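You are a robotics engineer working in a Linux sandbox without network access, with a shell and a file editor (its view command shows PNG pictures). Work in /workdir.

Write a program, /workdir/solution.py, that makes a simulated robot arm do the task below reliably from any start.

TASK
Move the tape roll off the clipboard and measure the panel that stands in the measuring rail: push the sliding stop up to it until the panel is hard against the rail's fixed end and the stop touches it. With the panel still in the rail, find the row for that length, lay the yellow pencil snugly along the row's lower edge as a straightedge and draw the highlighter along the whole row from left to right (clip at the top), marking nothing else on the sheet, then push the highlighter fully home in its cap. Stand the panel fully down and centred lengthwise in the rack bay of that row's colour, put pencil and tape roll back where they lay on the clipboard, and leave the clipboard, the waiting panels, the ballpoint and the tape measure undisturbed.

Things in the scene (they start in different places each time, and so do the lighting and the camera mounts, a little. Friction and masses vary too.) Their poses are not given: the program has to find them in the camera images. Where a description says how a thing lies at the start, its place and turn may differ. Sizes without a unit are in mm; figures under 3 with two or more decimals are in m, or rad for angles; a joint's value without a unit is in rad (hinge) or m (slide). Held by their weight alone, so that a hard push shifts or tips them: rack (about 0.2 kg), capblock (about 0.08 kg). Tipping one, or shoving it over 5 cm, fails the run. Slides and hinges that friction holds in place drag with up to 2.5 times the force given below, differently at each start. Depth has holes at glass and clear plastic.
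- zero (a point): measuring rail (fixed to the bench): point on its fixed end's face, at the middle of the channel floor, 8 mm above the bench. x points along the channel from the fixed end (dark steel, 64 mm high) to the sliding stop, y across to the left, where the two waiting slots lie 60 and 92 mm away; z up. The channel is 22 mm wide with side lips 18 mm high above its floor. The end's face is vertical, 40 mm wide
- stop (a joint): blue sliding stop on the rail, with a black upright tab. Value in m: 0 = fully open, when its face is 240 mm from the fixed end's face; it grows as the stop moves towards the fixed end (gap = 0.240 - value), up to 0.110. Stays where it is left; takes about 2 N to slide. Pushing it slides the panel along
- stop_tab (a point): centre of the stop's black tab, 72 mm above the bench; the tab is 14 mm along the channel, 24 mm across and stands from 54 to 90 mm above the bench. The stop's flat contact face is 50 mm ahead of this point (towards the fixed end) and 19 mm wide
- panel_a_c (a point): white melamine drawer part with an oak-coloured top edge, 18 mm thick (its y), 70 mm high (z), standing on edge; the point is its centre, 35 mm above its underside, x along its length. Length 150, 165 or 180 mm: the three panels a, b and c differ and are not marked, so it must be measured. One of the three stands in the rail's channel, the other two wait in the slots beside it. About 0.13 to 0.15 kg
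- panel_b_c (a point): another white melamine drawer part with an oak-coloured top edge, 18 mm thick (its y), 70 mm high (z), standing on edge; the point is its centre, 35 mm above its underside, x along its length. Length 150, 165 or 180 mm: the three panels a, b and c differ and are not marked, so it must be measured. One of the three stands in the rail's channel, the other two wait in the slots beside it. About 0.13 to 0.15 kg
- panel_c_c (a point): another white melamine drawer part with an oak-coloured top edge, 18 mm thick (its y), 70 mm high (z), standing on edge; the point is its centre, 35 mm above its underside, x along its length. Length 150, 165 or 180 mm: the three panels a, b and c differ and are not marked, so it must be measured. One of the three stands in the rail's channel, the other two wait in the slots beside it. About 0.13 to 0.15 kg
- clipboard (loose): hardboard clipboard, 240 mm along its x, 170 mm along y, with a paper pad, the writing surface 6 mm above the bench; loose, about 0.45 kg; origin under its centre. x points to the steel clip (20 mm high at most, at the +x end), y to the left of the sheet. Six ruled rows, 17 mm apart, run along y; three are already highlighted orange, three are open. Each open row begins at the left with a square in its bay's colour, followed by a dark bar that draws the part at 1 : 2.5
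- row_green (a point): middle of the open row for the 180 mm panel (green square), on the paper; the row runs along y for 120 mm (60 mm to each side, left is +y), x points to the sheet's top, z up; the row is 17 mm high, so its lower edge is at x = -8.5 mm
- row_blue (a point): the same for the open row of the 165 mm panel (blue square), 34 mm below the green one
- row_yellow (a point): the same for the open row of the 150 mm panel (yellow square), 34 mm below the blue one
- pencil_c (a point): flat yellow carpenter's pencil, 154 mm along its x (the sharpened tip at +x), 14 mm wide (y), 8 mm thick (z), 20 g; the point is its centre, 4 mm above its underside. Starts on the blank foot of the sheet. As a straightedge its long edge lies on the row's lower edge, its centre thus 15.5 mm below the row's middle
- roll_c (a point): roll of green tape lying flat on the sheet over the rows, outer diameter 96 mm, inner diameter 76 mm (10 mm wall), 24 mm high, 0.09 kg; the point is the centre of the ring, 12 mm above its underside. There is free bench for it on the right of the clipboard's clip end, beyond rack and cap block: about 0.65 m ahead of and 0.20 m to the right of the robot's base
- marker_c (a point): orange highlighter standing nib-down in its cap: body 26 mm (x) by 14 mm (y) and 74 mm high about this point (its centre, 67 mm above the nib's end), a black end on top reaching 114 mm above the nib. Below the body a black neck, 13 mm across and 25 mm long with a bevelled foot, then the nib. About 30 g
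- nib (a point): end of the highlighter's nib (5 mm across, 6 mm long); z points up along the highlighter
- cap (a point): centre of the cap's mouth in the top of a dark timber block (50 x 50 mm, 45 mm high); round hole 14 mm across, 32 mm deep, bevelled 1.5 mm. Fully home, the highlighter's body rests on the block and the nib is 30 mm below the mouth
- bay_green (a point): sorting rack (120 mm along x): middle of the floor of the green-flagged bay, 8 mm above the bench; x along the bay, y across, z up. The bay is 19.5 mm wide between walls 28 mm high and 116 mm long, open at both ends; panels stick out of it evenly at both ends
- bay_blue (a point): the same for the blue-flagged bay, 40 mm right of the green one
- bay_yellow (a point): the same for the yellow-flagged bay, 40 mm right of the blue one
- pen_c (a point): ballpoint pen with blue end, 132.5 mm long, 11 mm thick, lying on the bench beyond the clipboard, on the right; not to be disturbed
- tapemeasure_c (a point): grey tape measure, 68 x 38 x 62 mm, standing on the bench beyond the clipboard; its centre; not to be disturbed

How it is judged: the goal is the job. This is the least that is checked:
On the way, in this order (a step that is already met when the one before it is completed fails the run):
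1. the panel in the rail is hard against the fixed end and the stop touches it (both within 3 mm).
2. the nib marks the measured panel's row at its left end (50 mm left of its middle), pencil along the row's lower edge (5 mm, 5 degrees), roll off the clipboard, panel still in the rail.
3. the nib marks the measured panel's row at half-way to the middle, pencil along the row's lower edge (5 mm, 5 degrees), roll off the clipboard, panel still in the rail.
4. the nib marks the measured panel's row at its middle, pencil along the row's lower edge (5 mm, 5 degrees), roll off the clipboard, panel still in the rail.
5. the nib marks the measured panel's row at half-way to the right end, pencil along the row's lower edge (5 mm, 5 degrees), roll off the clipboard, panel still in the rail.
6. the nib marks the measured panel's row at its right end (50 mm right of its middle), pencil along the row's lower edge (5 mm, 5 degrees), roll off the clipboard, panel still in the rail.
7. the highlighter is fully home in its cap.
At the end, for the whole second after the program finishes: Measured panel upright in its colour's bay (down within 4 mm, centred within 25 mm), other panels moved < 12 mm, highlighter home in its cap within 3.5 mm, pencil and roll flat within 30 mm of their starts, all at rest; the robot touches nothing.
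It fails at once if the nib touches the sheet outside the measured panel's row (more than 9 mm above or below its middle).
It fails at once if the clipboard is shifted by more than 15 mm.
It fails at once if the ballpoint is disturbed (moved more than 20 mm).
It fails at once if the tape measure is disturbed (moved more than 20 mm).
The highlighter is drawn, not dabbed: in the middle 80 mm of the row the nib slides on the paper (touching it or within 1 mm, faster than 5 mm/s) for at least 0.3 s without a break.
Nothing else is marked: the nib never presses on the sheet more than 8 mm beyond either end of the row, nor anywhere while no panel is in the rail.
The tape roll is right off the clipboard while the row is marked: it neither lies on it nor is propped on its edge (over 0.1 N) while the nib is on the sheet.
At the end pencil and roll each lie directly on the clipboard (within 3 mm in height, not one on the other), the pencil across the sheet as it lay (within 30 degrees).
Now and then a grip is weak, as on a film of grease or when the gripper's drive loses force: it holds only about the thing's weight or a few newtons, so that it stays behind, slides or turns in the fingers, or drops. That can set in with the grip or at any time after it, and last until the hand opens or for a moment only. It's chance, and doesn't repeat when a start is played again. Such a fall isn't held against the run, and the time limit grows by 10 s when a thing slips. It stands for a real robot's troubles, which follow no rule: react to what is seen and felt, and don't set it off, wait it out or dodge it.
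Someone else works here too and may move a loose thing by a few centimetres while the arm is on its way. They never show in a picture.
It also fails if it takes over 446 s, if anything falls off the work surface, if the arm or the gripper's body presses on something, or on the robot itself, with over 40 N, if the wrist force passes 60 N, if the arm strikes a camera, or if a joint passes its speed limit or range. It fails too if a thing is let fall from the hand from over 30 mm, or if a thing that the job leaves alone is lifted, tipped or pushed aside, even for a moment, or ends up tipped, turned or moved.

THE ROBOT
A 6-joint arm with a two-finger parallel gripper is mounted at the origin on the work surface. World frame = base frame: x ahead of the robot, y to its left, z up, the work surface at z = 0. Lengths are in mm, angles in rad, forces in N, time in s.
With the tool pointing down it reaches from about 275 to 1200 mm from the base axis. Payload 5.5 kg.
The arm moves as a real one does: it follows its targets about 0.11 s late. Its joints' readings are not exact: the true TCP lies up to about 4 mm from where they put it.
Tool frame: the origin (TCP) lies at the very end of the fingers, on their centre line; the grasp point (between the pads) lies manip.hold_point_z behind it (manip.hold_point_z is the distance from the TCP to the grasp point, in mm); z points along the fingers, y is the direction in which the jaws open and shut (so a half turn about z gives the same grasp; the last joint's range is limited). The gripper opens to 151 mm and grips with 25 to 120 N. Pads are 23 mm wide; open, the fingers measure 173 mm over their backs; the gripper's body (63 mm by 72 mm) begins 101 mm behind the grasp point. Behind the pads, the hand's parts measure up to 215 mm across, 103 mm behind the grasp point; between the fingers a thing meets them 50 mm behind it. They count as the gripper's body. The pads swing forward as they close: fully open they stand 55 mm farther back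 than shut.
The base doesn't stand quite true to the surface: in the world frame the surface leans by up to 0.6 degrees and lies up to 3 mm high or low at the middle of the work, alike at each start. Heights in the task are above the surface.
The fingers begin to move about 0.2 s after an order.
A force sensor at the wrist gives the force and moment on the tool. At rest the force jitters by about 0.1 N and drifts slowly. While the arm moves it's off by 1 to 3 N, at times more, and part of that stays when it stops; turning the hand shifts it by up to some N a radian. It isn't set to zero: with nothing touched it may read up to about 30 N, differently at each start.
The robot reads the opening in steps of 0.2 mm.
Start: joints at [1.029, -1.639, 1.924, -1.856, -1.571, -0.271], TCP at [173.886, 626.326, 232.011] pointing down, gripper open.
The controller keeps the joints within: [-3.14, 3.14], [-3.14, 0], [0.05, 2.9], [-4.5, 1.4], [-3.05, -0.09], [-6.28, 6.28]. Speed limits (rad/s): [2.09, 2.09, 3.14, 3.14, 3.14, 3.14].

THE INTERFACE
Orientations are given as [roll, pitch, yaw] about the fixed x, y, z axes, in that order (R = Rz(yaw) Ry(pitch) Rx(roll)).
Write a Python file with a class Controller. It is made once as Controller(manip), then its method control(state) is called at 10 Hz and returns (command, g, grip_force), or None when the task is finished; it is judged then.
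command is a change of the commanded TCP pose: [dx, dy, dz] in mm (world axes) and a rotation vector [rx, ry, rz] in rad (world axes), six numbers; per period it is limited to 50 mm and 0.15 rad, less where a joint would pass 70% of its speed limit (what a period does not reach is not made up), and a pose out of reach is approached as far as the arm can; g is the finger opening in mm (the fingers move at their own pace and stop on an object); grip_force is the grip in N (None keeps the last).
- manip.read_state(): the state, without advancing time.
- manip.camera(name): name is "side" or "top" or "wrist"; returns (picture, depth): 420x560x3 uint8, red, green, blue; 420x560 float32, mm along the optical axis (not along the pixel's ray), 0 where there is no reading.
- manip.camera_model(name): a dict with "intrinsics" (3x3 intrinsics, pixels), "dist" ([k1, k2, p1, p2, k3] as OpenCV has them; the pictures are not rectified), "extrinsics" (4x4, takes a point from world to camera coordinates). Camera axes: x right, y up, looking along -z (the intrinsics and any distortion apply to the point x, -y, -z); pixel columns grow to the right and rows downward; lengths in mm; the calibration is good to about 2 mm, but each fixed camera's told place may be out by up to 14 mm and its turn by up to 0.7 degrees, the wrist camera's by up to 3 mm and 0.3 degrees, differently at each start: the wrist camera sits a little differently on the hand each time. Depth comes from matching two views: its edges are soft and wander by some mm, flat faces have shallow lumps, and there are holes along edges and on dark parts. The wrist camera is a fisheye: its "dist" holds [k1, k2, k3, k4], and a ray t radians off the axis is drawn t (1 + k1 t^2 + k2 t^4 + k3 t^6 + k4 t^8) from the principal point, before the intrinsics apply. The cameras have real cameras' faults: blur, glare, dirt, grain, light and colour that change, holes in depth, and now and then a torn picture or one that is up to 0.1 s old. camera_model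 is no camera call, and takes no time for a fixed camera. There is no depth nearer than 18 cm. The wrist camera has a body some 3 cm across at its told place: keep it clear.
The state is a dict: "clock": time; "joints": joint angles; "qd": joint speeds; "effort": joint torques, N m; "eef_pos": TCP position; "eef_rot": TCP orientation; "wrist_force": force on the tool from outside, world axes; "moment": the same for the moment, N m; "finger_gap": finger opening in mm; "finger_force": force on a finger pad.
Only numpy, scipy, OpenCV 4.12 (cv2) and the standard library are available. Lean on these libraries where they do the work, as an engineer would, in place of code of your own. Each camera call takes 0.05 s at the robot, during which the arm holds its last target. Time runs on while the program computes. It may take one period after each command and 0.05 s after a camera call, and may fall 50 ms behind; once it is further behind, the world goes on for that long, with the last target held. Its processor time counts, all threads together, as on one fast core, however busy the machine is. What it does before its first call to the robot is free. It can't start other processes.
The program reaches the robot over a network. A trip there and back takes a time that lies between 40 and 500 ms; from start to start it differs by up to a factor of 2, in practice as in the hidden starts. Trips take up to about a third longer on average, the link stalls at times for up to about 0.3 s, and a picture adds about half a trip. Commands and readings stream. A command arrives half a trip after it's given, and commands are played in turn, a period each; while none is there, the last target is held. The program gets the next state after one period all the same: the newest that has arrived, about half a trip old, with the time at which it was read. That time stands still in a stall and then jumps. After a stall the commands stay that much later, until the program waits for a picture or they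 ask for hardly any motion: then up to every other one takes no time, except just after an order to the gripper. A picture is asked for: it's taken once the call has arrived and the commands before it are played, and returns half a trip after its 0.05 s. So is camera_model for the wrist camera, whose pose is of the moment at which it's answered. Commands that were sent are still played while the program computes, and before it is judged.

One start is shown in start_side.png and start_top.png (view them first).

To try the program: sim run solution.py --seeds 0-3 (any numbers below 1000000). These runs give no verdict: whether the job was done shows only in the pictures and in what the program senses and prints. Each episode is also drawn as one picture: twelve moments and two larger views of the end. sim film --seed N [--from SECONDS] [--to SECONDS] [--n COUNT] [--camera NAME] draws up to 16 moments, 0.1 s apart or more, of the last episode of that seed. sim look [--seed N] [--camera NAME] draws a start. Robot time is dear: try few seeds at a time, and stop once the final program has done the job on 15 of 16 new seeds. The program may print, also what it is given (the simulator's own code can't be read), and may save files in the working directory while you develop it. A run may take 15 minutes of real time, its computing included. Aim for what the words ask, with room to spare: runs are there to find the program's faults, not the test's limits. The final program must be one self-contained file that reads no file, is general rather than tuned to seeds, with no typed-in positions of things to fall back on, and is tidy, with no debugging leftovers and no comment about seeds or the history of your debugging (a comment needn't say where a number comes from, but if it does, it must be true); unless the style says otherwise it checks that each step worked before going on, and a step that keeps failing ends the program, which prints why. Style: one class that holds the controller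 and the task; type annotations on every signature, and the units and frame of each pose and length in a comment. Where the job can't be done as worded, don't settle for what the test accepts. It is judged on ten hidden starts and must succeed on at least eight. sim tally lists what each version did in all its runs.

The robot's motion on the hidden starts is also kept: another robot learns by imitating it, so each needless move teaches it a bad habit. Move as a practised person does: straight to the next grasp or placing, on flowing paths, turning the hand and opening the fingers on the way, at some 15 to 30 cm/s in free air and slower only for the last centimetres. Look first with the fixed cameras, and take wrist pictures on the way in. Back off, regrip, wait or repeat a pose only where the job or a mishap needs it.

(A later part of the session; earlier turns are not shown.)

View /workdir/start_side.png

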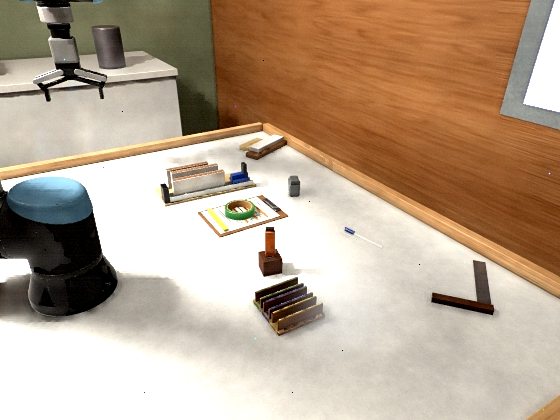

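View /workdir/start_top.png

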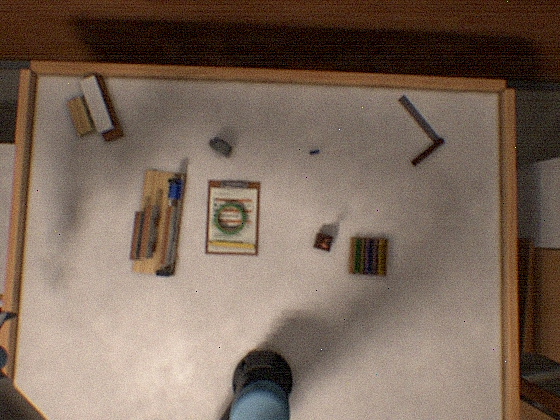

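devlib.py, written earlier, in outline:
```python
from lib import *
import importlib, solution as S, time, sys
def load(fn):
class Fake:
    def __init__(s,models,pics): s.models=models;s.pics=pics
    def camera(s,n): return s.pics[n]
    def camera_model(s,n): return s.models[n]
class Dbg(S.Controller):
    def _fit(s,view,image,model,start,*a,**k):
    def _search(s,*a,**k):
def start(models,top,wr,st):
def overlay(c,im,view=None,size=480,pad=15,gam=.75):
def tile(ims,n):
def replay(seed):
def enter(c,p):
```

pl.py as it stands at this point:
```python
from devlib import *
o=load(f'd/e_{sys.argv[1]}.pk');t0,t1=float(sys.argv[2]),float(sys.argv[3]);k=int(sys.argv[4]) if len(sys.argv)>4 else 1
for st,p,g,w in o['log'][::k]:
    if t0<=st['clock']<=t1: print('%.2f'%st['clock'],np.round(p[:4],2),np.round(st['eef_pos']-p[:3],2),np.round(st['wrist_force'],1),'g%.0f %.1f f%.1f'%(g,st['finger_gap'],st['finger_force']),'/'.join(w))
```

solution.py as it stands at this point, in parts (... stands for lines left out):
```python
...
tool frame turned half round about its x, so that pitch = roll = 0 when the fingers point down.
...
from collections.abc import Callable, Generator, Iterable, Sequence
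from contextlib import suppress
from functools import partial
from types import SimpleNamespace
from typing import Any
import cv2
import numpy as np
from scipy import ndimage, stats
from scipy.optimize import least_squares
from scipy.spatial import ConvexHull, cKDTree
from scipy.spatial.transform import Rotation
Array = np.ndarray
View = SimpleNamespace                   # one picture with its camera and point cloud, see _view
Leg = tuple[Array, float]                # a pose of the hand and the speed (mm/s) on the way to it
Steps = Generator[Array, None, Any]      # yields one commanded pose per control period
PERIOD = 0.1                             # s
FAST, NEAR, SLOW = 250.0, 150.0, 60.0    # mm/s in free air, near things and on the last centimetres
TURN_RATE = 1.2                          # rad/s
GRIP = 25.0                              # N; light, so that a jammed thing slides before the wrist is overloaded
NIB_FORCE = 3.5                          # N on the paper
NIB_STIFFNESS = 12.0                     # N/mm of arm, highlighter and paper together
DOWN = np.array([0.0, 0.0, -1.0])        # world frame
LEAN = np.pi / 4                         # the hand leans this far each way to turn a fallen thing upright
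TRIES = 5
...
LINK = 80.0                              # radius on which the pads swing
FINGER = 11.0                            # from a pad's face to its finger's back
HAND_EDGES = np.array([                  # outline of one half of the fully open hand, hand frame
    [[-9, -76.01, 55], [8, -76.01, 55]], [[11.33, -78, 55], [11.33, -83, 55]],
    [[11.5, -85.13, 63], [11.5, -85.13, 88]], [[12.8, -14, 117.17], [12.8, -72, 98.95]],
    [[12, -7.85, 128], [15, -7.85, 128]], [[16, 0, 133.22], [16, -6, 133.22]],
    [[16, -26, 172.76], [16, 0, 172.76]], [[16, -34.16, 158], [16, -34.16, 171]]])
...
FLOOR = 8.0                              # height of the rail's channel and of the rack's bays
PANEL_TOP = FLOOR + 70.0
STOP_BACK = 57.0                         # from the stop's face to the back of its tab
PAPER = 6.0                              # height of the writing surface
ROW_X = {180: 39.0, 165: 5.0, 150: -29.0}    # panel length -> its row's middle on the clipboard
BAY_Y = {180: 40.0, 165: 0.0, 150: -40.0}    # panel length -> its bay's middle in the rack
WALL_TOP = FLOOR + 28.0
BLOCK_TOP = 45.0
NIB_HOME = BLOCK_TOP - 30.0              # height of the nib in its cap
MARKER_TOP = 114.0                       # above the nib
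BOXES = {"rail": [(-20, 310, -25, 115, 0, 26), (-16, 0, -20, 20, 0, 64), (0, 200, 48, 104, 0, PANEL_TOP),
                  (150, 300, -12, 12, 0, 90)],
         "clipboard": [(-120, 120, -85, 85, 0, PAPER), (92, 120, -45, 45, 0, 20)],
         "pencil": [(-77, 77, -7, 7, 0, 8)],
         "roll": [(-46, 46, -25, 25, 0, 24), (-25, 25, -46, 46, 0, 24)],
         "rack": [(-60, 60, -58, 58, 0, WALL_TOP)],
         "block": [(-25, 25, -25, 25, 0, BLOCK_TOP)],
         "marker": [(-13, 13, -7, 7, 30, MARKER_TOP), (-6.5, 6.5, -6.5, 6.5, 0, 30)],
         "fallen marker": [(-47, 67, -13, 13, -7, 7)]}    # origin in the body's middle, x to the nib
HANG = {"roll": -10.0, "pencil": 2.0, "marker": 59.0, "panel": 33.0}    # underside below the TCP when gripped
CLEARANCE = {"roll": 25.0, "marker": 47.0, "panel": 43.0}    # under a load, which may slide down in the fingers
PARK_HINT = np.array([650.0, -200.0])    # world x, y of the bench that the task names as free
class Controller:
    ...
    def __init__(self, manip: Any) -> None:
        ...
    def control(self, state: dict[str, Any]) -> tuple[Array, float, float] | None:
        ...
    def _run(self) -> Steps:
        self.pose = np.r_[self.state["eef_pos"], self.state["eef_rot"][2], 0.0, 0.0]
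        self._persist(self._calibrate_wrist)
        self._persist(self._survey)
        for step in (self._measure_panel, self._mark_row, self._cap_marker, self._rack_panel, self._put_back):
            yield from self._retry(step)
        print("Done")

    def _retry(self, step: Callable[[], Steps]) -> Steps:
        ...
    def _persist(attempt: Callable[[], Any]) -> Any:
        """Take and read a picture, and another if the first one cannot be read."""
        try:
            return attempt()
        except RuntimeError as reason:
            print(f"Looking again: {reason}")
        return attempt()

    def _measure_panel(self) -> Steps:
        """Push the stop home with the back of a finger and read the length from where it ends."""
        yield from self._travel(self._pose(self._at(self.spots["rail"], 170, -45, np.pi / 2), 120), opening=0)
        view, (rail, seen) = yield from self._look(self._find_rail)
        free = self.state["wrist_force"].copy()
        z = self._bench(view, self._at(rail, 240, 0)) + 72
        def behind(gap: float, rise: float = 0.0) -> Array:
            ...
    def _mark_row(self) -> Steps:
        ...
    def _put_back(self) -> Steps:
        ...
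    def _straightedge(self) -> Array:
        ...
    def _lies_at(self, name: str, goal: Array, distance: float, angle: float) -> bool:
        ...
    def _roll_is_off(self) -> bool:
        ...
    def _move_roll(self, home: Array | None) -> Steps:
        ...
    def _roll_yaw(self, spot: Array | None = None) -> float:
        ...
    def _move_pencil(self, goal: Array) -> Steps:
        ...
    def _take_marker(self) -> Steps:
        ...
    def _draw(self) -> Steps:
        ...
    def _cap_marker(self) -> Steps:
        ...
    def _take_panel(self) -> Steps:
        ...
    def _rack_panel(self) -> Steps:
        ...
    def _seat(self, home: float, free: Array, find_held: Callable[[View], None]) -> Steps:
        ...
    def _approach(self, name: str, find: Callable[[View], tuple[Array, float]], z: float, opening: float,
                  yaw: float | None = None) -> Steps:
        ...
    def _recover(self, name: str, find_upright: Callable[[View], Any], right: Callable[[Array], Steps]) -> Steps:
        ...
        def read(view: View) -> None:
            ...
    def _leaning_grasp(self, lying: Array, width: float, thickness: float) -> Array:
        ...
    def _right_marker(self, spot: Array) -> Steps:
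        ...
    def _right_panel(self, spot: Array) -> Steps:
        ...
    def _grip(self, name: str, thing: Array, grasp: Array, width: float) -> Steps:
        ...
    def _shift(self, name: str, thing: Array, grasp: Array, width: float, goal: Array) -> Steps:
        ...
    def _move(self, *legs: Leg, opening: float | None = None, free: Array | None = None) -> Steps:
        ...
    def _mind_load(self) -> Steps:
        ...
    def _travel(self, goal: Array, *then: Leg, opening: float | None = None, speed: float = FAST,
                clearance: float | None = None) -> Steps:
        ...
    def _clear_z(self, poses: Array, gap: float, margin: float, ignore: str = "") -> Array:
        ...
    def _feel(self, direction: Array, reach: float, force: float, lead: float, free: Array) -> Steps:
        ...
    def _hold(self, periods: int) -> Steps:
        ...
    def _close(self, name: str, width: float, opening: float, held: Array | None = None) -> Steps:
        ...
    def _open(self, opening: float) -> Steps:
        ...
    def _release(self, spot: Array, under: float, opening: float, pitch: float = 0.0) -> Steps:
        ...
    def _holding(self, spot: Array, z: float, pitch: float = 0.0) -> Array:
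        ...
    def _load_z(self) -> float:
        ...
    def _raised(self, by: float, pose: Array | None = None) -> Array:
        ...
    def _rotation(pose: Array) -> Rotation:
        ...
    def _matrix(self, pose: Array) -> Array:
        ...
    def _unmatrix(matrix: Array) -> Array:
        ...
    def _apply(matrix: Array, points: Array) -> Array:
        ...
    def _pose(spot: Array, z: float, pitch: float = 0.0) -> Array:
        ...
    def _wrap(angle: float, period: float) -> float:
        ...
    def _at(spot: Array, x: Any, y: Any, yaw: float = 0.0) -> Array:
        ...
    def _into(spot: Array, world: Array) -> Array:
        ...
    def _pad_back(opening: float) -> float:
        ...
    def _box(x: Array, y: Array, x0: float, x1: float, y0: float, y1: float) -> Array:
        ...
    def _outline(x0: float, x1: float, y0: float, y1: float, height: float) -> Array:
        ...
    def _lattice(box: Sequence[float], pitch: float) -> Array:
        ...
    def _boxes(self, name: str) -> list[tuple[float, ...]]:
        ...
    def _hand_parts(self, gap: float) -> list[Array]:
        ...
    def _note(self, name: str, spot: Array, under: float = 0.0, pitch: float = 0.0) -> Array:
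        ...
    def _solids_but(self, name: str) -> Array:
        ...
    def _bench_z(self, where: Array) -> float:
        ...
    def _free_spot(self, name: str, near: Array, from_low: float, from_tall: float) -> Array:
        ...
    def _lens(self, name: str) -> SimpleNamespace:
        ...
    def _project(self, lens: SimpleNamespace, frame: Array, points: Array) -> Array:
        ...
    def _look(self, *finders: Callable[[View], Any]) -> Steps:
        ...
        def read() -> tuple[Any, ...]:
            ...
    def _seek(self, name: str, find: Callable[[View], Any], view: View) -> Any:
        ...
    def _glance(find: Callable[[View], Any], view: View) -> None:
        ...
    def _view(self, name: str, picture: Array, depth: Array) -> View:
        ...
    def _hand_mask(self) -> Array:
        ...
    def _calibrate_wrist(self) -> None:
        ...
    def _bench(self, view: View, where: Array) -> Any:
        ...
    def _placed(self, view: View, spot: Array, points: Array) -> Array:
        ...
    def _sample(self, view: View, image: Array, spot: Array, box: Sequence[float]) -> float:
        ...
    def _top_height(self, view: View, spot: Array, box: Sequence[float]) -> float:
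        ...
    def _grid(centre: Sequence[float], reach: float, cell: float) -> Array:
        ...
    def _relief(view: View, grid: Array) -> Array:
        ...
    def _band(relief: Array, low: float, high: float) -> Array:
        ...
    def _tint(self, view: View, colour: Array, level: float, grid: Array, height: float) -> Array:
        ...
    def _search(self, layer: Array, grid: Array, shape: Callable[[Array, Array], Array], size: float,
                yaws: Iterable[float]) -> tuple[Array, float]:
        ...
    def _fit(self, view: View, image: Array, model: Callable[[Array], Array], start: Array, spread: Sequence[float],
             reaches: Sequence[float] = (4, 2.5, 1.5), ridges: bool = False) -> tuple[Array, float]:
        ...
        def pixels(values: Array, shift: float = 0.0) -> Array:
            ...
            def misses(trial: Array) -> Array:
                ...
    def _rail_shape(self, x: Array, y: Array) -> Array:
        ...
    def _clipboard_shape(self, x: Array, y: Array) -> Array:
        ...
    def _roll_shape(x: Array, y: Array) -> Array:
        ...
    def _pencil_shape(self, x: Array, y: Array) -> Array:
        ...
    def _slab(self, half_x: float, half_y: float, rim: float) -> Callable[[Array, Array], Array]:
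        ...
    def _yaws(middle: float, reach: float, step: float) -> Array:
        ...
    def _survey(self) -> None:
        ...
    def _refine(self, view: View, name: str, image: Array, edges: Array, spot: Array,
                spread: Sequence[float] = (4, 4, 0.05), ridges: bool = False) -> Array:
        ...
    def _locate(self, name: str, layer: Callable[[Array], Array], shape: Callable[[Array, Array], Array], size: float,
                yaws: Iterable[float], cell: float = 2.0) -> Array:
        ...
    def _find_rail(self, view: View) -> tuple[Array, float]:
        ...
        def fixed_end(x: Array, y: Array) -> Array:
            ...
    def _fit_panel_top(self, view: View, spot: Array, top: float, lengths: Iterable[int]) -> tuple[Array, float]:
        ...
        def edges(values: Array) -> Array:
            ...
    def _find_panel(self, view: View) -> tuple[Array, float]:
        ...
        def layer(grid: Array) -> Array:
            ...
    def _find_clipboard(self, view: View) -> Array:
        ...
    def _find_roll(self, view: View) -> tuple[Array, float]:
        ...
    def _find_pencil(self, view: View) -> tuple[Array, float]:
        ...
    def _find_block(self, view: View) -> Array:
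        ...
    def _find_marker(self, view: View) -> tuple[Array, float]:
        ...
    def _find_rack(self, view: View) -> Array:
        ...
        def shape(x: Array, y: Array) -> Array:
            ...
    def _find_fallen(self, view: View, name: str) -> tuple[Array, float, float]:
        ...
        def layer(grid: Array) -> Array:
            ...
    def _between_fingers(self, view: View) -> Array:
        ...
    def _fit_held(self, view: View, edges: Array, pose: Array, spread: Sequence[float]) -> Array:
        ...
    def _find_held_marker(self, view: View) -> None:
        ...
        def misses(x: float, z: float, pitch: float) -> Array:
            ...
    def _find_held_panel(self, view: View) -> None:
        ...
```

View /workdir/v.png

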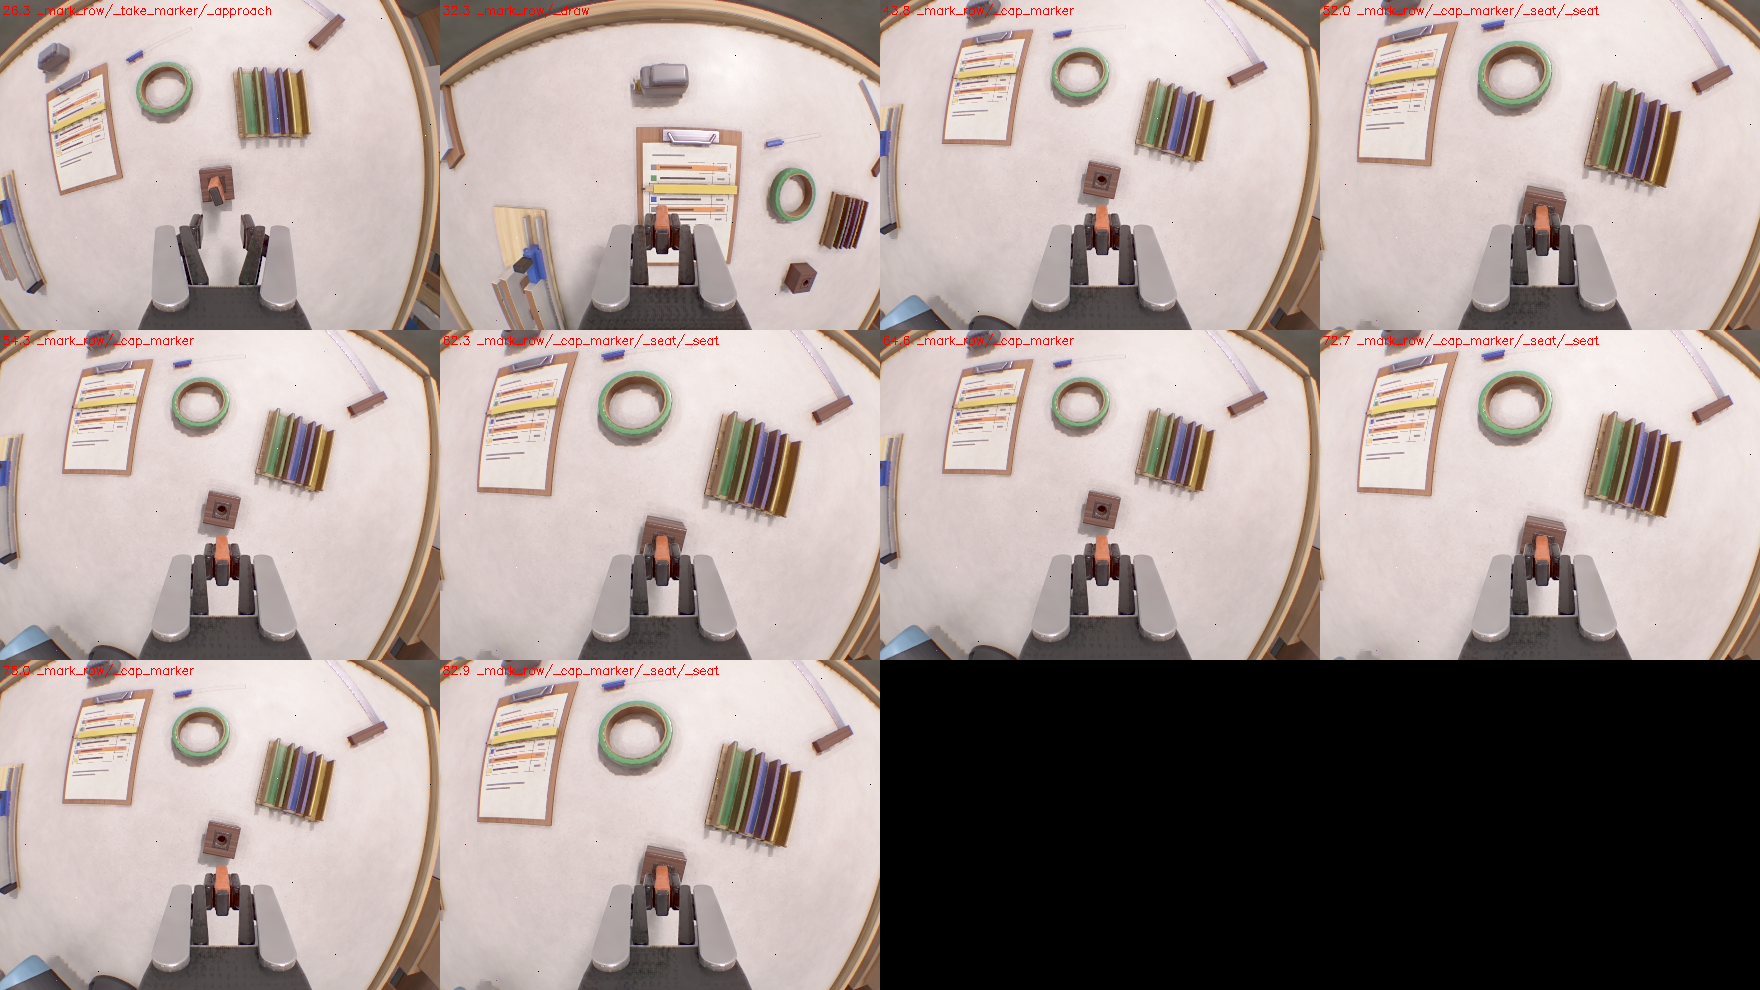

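```bash
cd /workdir && cat > t16.py <<'E'
from devlib import *
o,c=replay(23)
for p in o['pics']:
    if p['load'] and p['load']['name']=='marker':
        v=enter(c,p);old=c.load.pose.copy();c.load.pose=old+[5,0,0,0,0,0];r=attempt(c._find_held_marker,v);print(round(p['state']['clock']),old[2],np.round(c.load.pose,2),r)
o,c=replay(21);ims=[]
for p in o['pics']:
    if '_measure_panel' in p['where']:
        v=enter(c,p);print(c._find_rail(v),c.info);ims.append(overlay(c,p['im'],v,700))
        d=p['d'];ims.append(cv2.resize(cv2.applyColorMap(np.clip((d-180)*1.2,0,255).astype(np.uint8),cv2.COLORMAP_JET)[40:280,160:400],(700,700),interpolation=0))
save('v.png',tile(ims,2))
E
python3 t16.py; python3 pl.py 21 3 16 3 | cut -c1-140
```

View /workdir/v.png

```text
32 -59.0 [  0.32   0.   -59.98   0.    -0.     0.  ] None
44 -59.0 [  0.21  -0.   -58.32  -0.     0.    -0.  ] None
52 -59.0 [  0.06  -0.   -56.58  -0.     0.    -0.  ] None
54 -59.0 [  0.44  -0.   -56.8   -0.    -0.     0.  ] None
62 -59.0 [  0.13  -0.   -56.58  -0.     0.    -0.  ] None
65 -59.0 [  0.68  -0.   -56.7   -0.    -0.     0.  ] None
73 -59.0 [  0.01  -0.   -56.76  -0.     0.    -0.  ] None
75 -59.0 [  0.47  -0.   -56.64  -0.    -0.    -0.  ] None
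83 -59.0 [  0.23   0.   -56.6   -0.     0.    -0.  ] None
(array([309.334, 297.583,  -0.1  ]), np.float64(181.28549316462664)) ['search 0.73', 'search 0.71', 'fit 0.90 d[-0.65  0.97 -0.01  1.29]', 'search 1.29', 'fit 1.00 d[ 0.92  0.76 -0.  ]']
(array([309.174, 297.2  ,  -0.099]), np.float64(164.4628855408618)) ['search 0.78', 'search 0.75', 'fit 0.86 d[ 0.83 -0.25  0.   -0.54]', 'search 1.11', 'fit 1.00 d[ 1.01  0.68 -0.  ]']
3.13 [306.1  467.07 183.98   1.38] [-100.53  121.5    36.68] [-3.2  3.3 -0.4] g0 117.3 f0.0 _retry/_measure_panel/_travel/_move
3.43 [352.77 410.86 167.03   1.4 ] [-100.76  121.8    36.75] [-2.9  3.7 -1.7] g0 63.1 f0.0 _retry/_measure_panel/_travel/_move
3.73 [399.44 354.65 150.08   1.43] [-100.77  121.84   36.76] [-3.1  3.2 -0. ] g0 15.1 f0.0 _retry/_measure_panel/_travel/_move
4.03 [446.11 298.44 133.13   1.46] [-102.08  123.42   37.19] [-3.8  2.6  0.1] g0 -0.0 f0.0 _retry/_measure_panel/_travel/_move
4.33 [480.13 257.48 120.78   1.48] [-88.13 106.68  32.15] [-3.   3.8 -0.2] g0 0.0 f0.0 _retry/_measure_panel/_travel/_move
4.63 [482.27 254.9  120.     1.48] [-43.63  53.04  15.93] [-2.7  4.2 -1.1] g0 0.0 f0.0 _retry/_measure_panel/_look/_hold
5.75 [498.87 256.17 119.32   1.48] [-16.55  -1.28   0.72] [-2.9  2.9 -0.1] g0 -0.0 f0.0 _retry/_measure_panel/_move
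6.05 [569.44 261.58 116.45   1.47] [-87.16  -6.66   3.54] [-2.9  2.8 -0.3] g0 -0.0 f0.0 _retry/_measure_panel/_move
6.35 [624.61 265.44 101.45   1.47] [-131.07   -9.61   18.13] [-4.9  2.8 -0.5] g0 -0.0 f0.0 _retry/_measure_panel/_move
6.65 [624.26 266.04  76.96   1.47] [-67.14  -5.37  40.29] [-2.7  2.5 -0.9] g0 -0.0 f0.0 _retry/_measure_panel/_move
6.94 [606.8  267.78  76.15   1.47] [10.43 -2.81 30.33] [-1.5  3.3 -0.2] g0 0.0 f0.0 _retry/_measure_panel/_move
7.25 [588.89 269.58  76.15   1.47] [36.74 -3.77  3.11] [-2.1  3.  -1.4] g0 0.0 f0.0 _retry/_measure_panel/_move
7.55 [571.37 271.33  76.15   1.47] [38.42 -3.85  0.01] [-1.2  3.  -1.6] g0 -0.0 f1.8 _retry/_measure_panel/_move
7.85 [560.64 272.41  76.15   1.47] [31.66 -3.14  0.24] [ 0.8  2.9 -0.6] g0 -0.0 f1.6 _retry/_measure_panel/_move
8.15 [556.65 272.81  76.15   1.47] [18.07 -1.75  0.33] [ 0.7  3.  -0.1] g0 -0.0 f1.6 _retry/_measure_panel/_move
8.45 [556.6  272.81  76.15   1.47] [ 6.05 -0.52  0.39] [0.2 2.5 1.1] g0 -0.0 f1.6 _retry/_measure_panel/_feel
8.75 [555.54 272.92  76.15   1.47] [ 2.15 -0.1   0.47] [0.7 2.5 0.6] g0 -0.0 f1.9 _retry/_measure_panel/_feel
9.05 [554.76 273.    76.15   1.47] [ 2.5  -0.15  0.45] [1.2 2.7 0.9] g0 -0.0 f1.9 _retry/_measure_panel/_feel
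9.35 [554.07 273.07  76.15   1.47] [ 2.5  -0.17  0.47] [1.  2.6 1.1] g0 -0.0 f1.9 _retry/_measure_panel/_feel
9.65 [553.02 273.17  76.15   1.47] [ 2.5  -0.14  0.47] [1.1 2.7 1.1] g0 -0.0 f1.9 _retry/_measure_panel/_feel
9.95 [552.52 273.22  76.15   1.47] [ 2.5  -0.15  0.5 ] [1.2 2.8 1.2] g0 -0.0 f1.9 _retry/_measure_panel/_feel
10.25 [551.38 273.34  76.15   1.47] [ 2.5  -0.13  0.51] [1.1 2.7 1.2] g0 -0.0 f1.9 _retry/_measure_panel/_feel
10.54 [550.93 273.38  76.15   1.47] [ 2.5  -0.13  0.47] [1.3 2.5 1.4] g0 -0.0 f1.9 _retry/_measure_panel/_feel
10.85 [549.73 273.5   76.15   1.47] [ 2.5  -0.15  0.49] [1.2 2.8 1.5] g0 -0.0 f1.9 _retry/_measure_panel/_feel
11.15 [549.28 273.55  76.15   1.47] [ 2.5  -0.16  0.48] [1.2 2.7 1.3] g0 -0.0 f1.9 _retry/_measure_panel/_feel
11.45 [548.18 273.66  76.15   1.47] [ 2.5  -0.15  0.51] [1.1 2.8 1.5] g0 -0.0 f1.9 _retry/_measure_panel/_feel
11.75 [547.65 273.71  76.15   1.47] [ 2.5  -0.15  0.53] [1.3 2.7 1.4] g0 -0.0 f1.9 _retry/_measure_panel/_feel
12.05 [546.65 273.81  76.15   1.47] [ 2.5  -0.14  0.51] [1.2 2.7 2. ] g0 -0.0 f1.9 _retry/_measure_panel/_feel
12.35 [545.99 273.88  76.15   1.47] [ 2.5  -0.15  0.53] [1.1 2.6 1.8] g0 -0.0 f1.9 _retry/_measure_panel/_feel
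12.65 [545.12 273.96  76.15   1.47] [ 2.5  -0.14  0.53] [0.9 2.5 1.7] g0 -0.0 f1.9 _retry/_measure_panel/_feel
12.95 [544.36 274.04  76.15   1.47] [ 2.5  -0.12  0.56] [0.8 2.8 2. ] g0 -0.0 f1.9 _retry/_measure_panel/_feel
13.24 [543.57 274.12  76.15   1.47] [ 2.5  -0.15  0.5 ] [1.  2.6 1.9] g0 -0.0 f1.9 _retry/_measure_panel/_feel
13.55 [542.75 274.2   76.15   1.47] [ 2.5  -0.12  0.56] [1.1 2.6 1.9] g0 -0.0 f1.9 _retry/_measure_panel/_feel
13.85 [542.02 274.27  76.15   1.47] [ 2.5  -0.12  0.53] [1.4 2.5 2. ] g0 -0.0 f1.9 _retry/_measure_panel/_feel
14.15 [541.15 274.36  76.15   1.47] [ 2.5  -0.1   0.54] [1.4 2.4 2.2] g0 -0.0 f1.9 _retry/_measure_panel/_feel
14.45 [540.47 274.43  76.15   1.47] [ 2.5  -0.15  0.54] [1.  2.8 1.4] g0 -0.0 f1.9 _retry/_measure_panel/_feel
14.74 [539.58 274.52  76.15   1.47] [ 2.5  -0.14  0.52] [1.1 2.8 1.6] g0 -0.0 f1.9 _retry/_measure_panel/_feel
15.05 [538.96 274.58  76.15   1.47] [ 2.5  -0.13  0.57] [1.1 2.6 1.7] g0 -0.0 f1.9 _retry/_measure_panel/_feel
15.35 [538.28 274.65  76.15   1.47] [ 2.5  -0.12  0.59] [ 5.7  2.9 -2.7] g0 -0.0 f4.2 _retry/_measure_panel/_feel
15.65 [544.3  274.05  78.31   1.47] [-3.79  0.48 -1.52] [12.3  3.1 -8. ] g0 -0.0 f7.3 _retry/_measure_panel/_travel/_move
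15.95 [538.02 266.45 108.64   1.47] [  2.4    8.05 -31.6 ] [15.7  2.3 -9.6] g0 -0.0 f9.2 _retry/_measure_panel/_travel/_move
```

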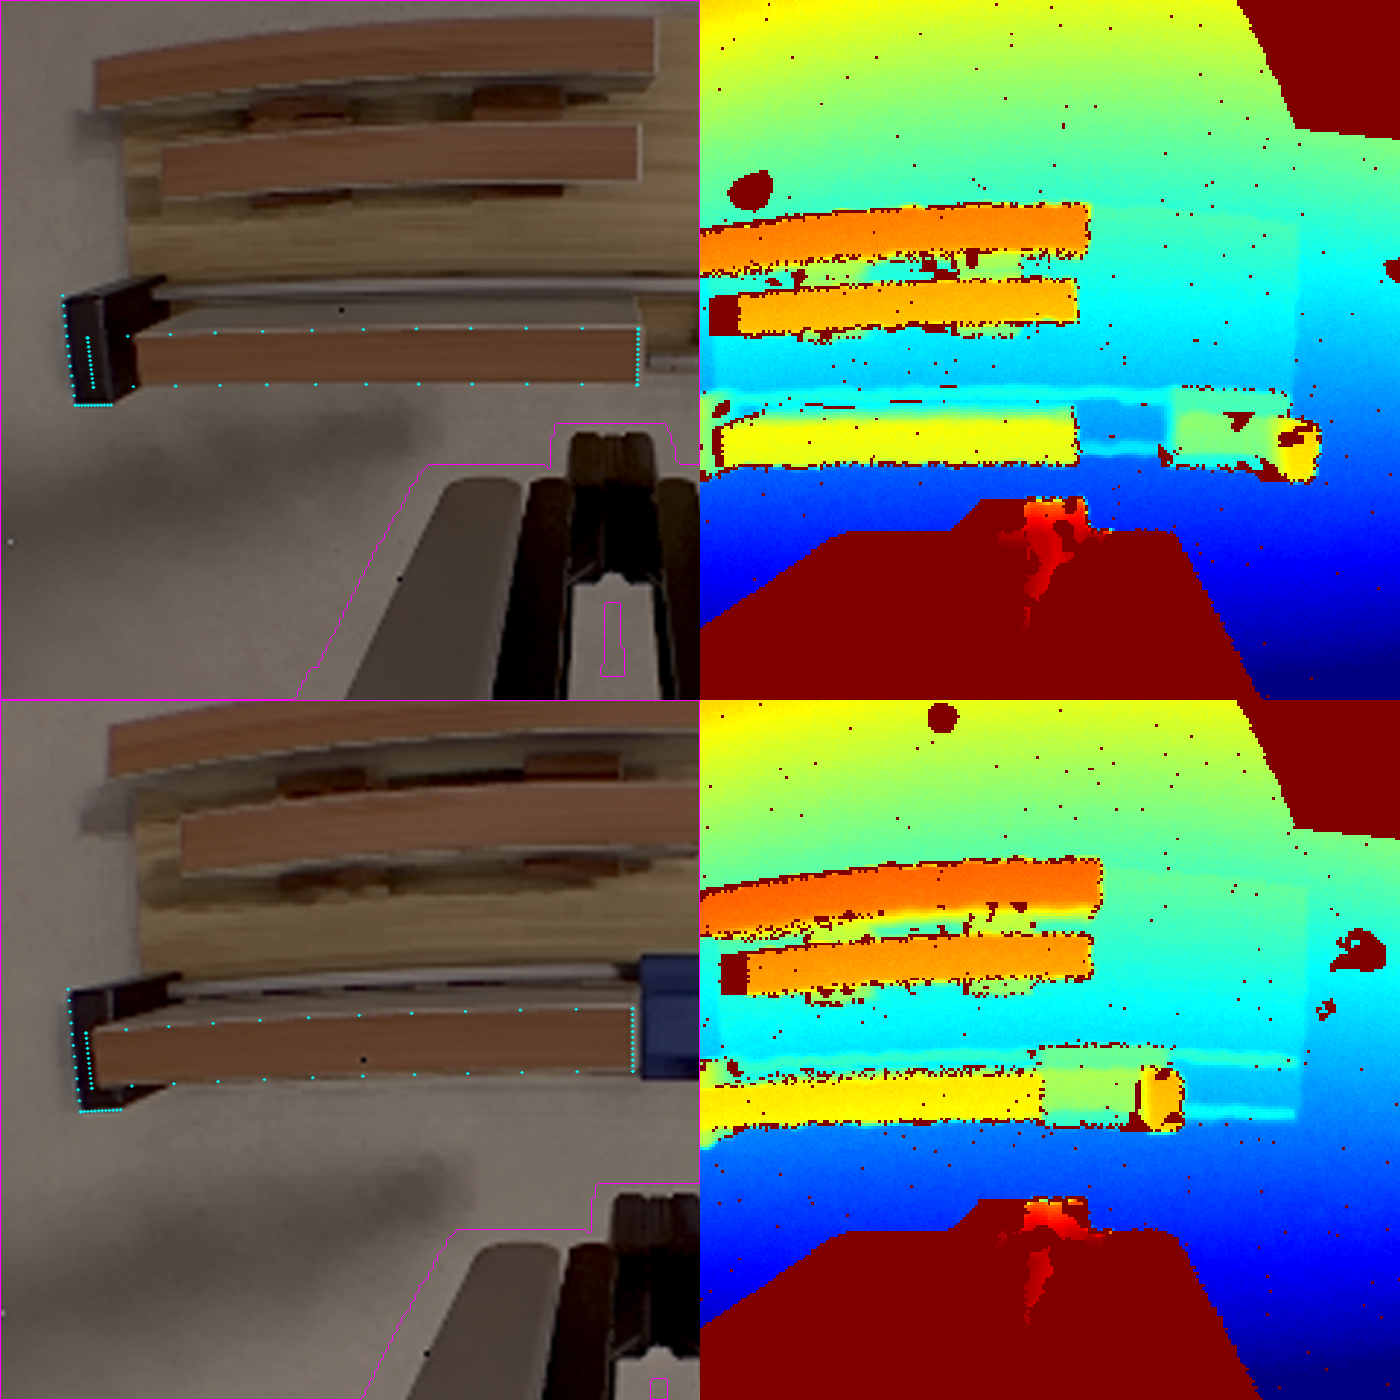

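```bash
cd /workdir && cat > t17.py <<'E'
from devlib import *
np.set_printoptions(linewidth=250)
class D(Dbg):
    def _fit_panel_top(s,view,spot,top,lengths):
        xs=np.arange(-120,121,2.);P=s._placed(view,spot,np.stack(np.broadcast_arrays(xs[:,None],np.arange(-5,6,2.)[None],top),-1))
        px=s._project(view.lens,view.frame,P).astype(np.float32)
        red=cv2.remap(view.red,px,None,1).mean(1);g=cv2.remap(view.grey,px,None,1).mean(1)
        rel=s._band(s._relief(view,s._grid(spot,125,2.)),top-8,top+7);x,y=np.moveaxis(s._into(spot,s._grid(spot,125,2.)),-1,0)
        b=np.array([rel[(abs(y)<6)&(abs(x-k)<1.5)].mean() for k in xs])
        lv=np.median(red[abs(xs)<55]);im=np.full((110,121*10,3),255,np.uint8)
        for arr,col in ((red/lv,(255,0,0)),(b,(0,0,255)),(red/(g+.15)/np.median((red/(g+.15))[abs(xs)<55]),(0,160,0))): cv2.polylines(im,[np.c_[np.arange(121)*10,60-arr*35].astype(np.int32)],False,col)
        cv2.line(im,(0,60),(1210,60),(150,150,150));r=super()._fit_panel_top(view,spot,top,lengths);cv2.putText(im,f'{seed} {lv:.2f} {r[1]:.1f}',(500,90),0,.6,(0,0,0));ims.append(im);return r
ims=[]
for seed in sys.argv[1:]:
    o,c=replay(seed);c.__class__=D
    p=[p for p in o['pics'] if '_measure_panel' in p['where']][0]
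    v=enter(c,p);c._find_rail(v)
save('v.png',np.vstack(ims))
E
python3 t17.py 0 1 2 3 4 5 6 7 8 9 20 21 22 23
```

View /workdir/v.png

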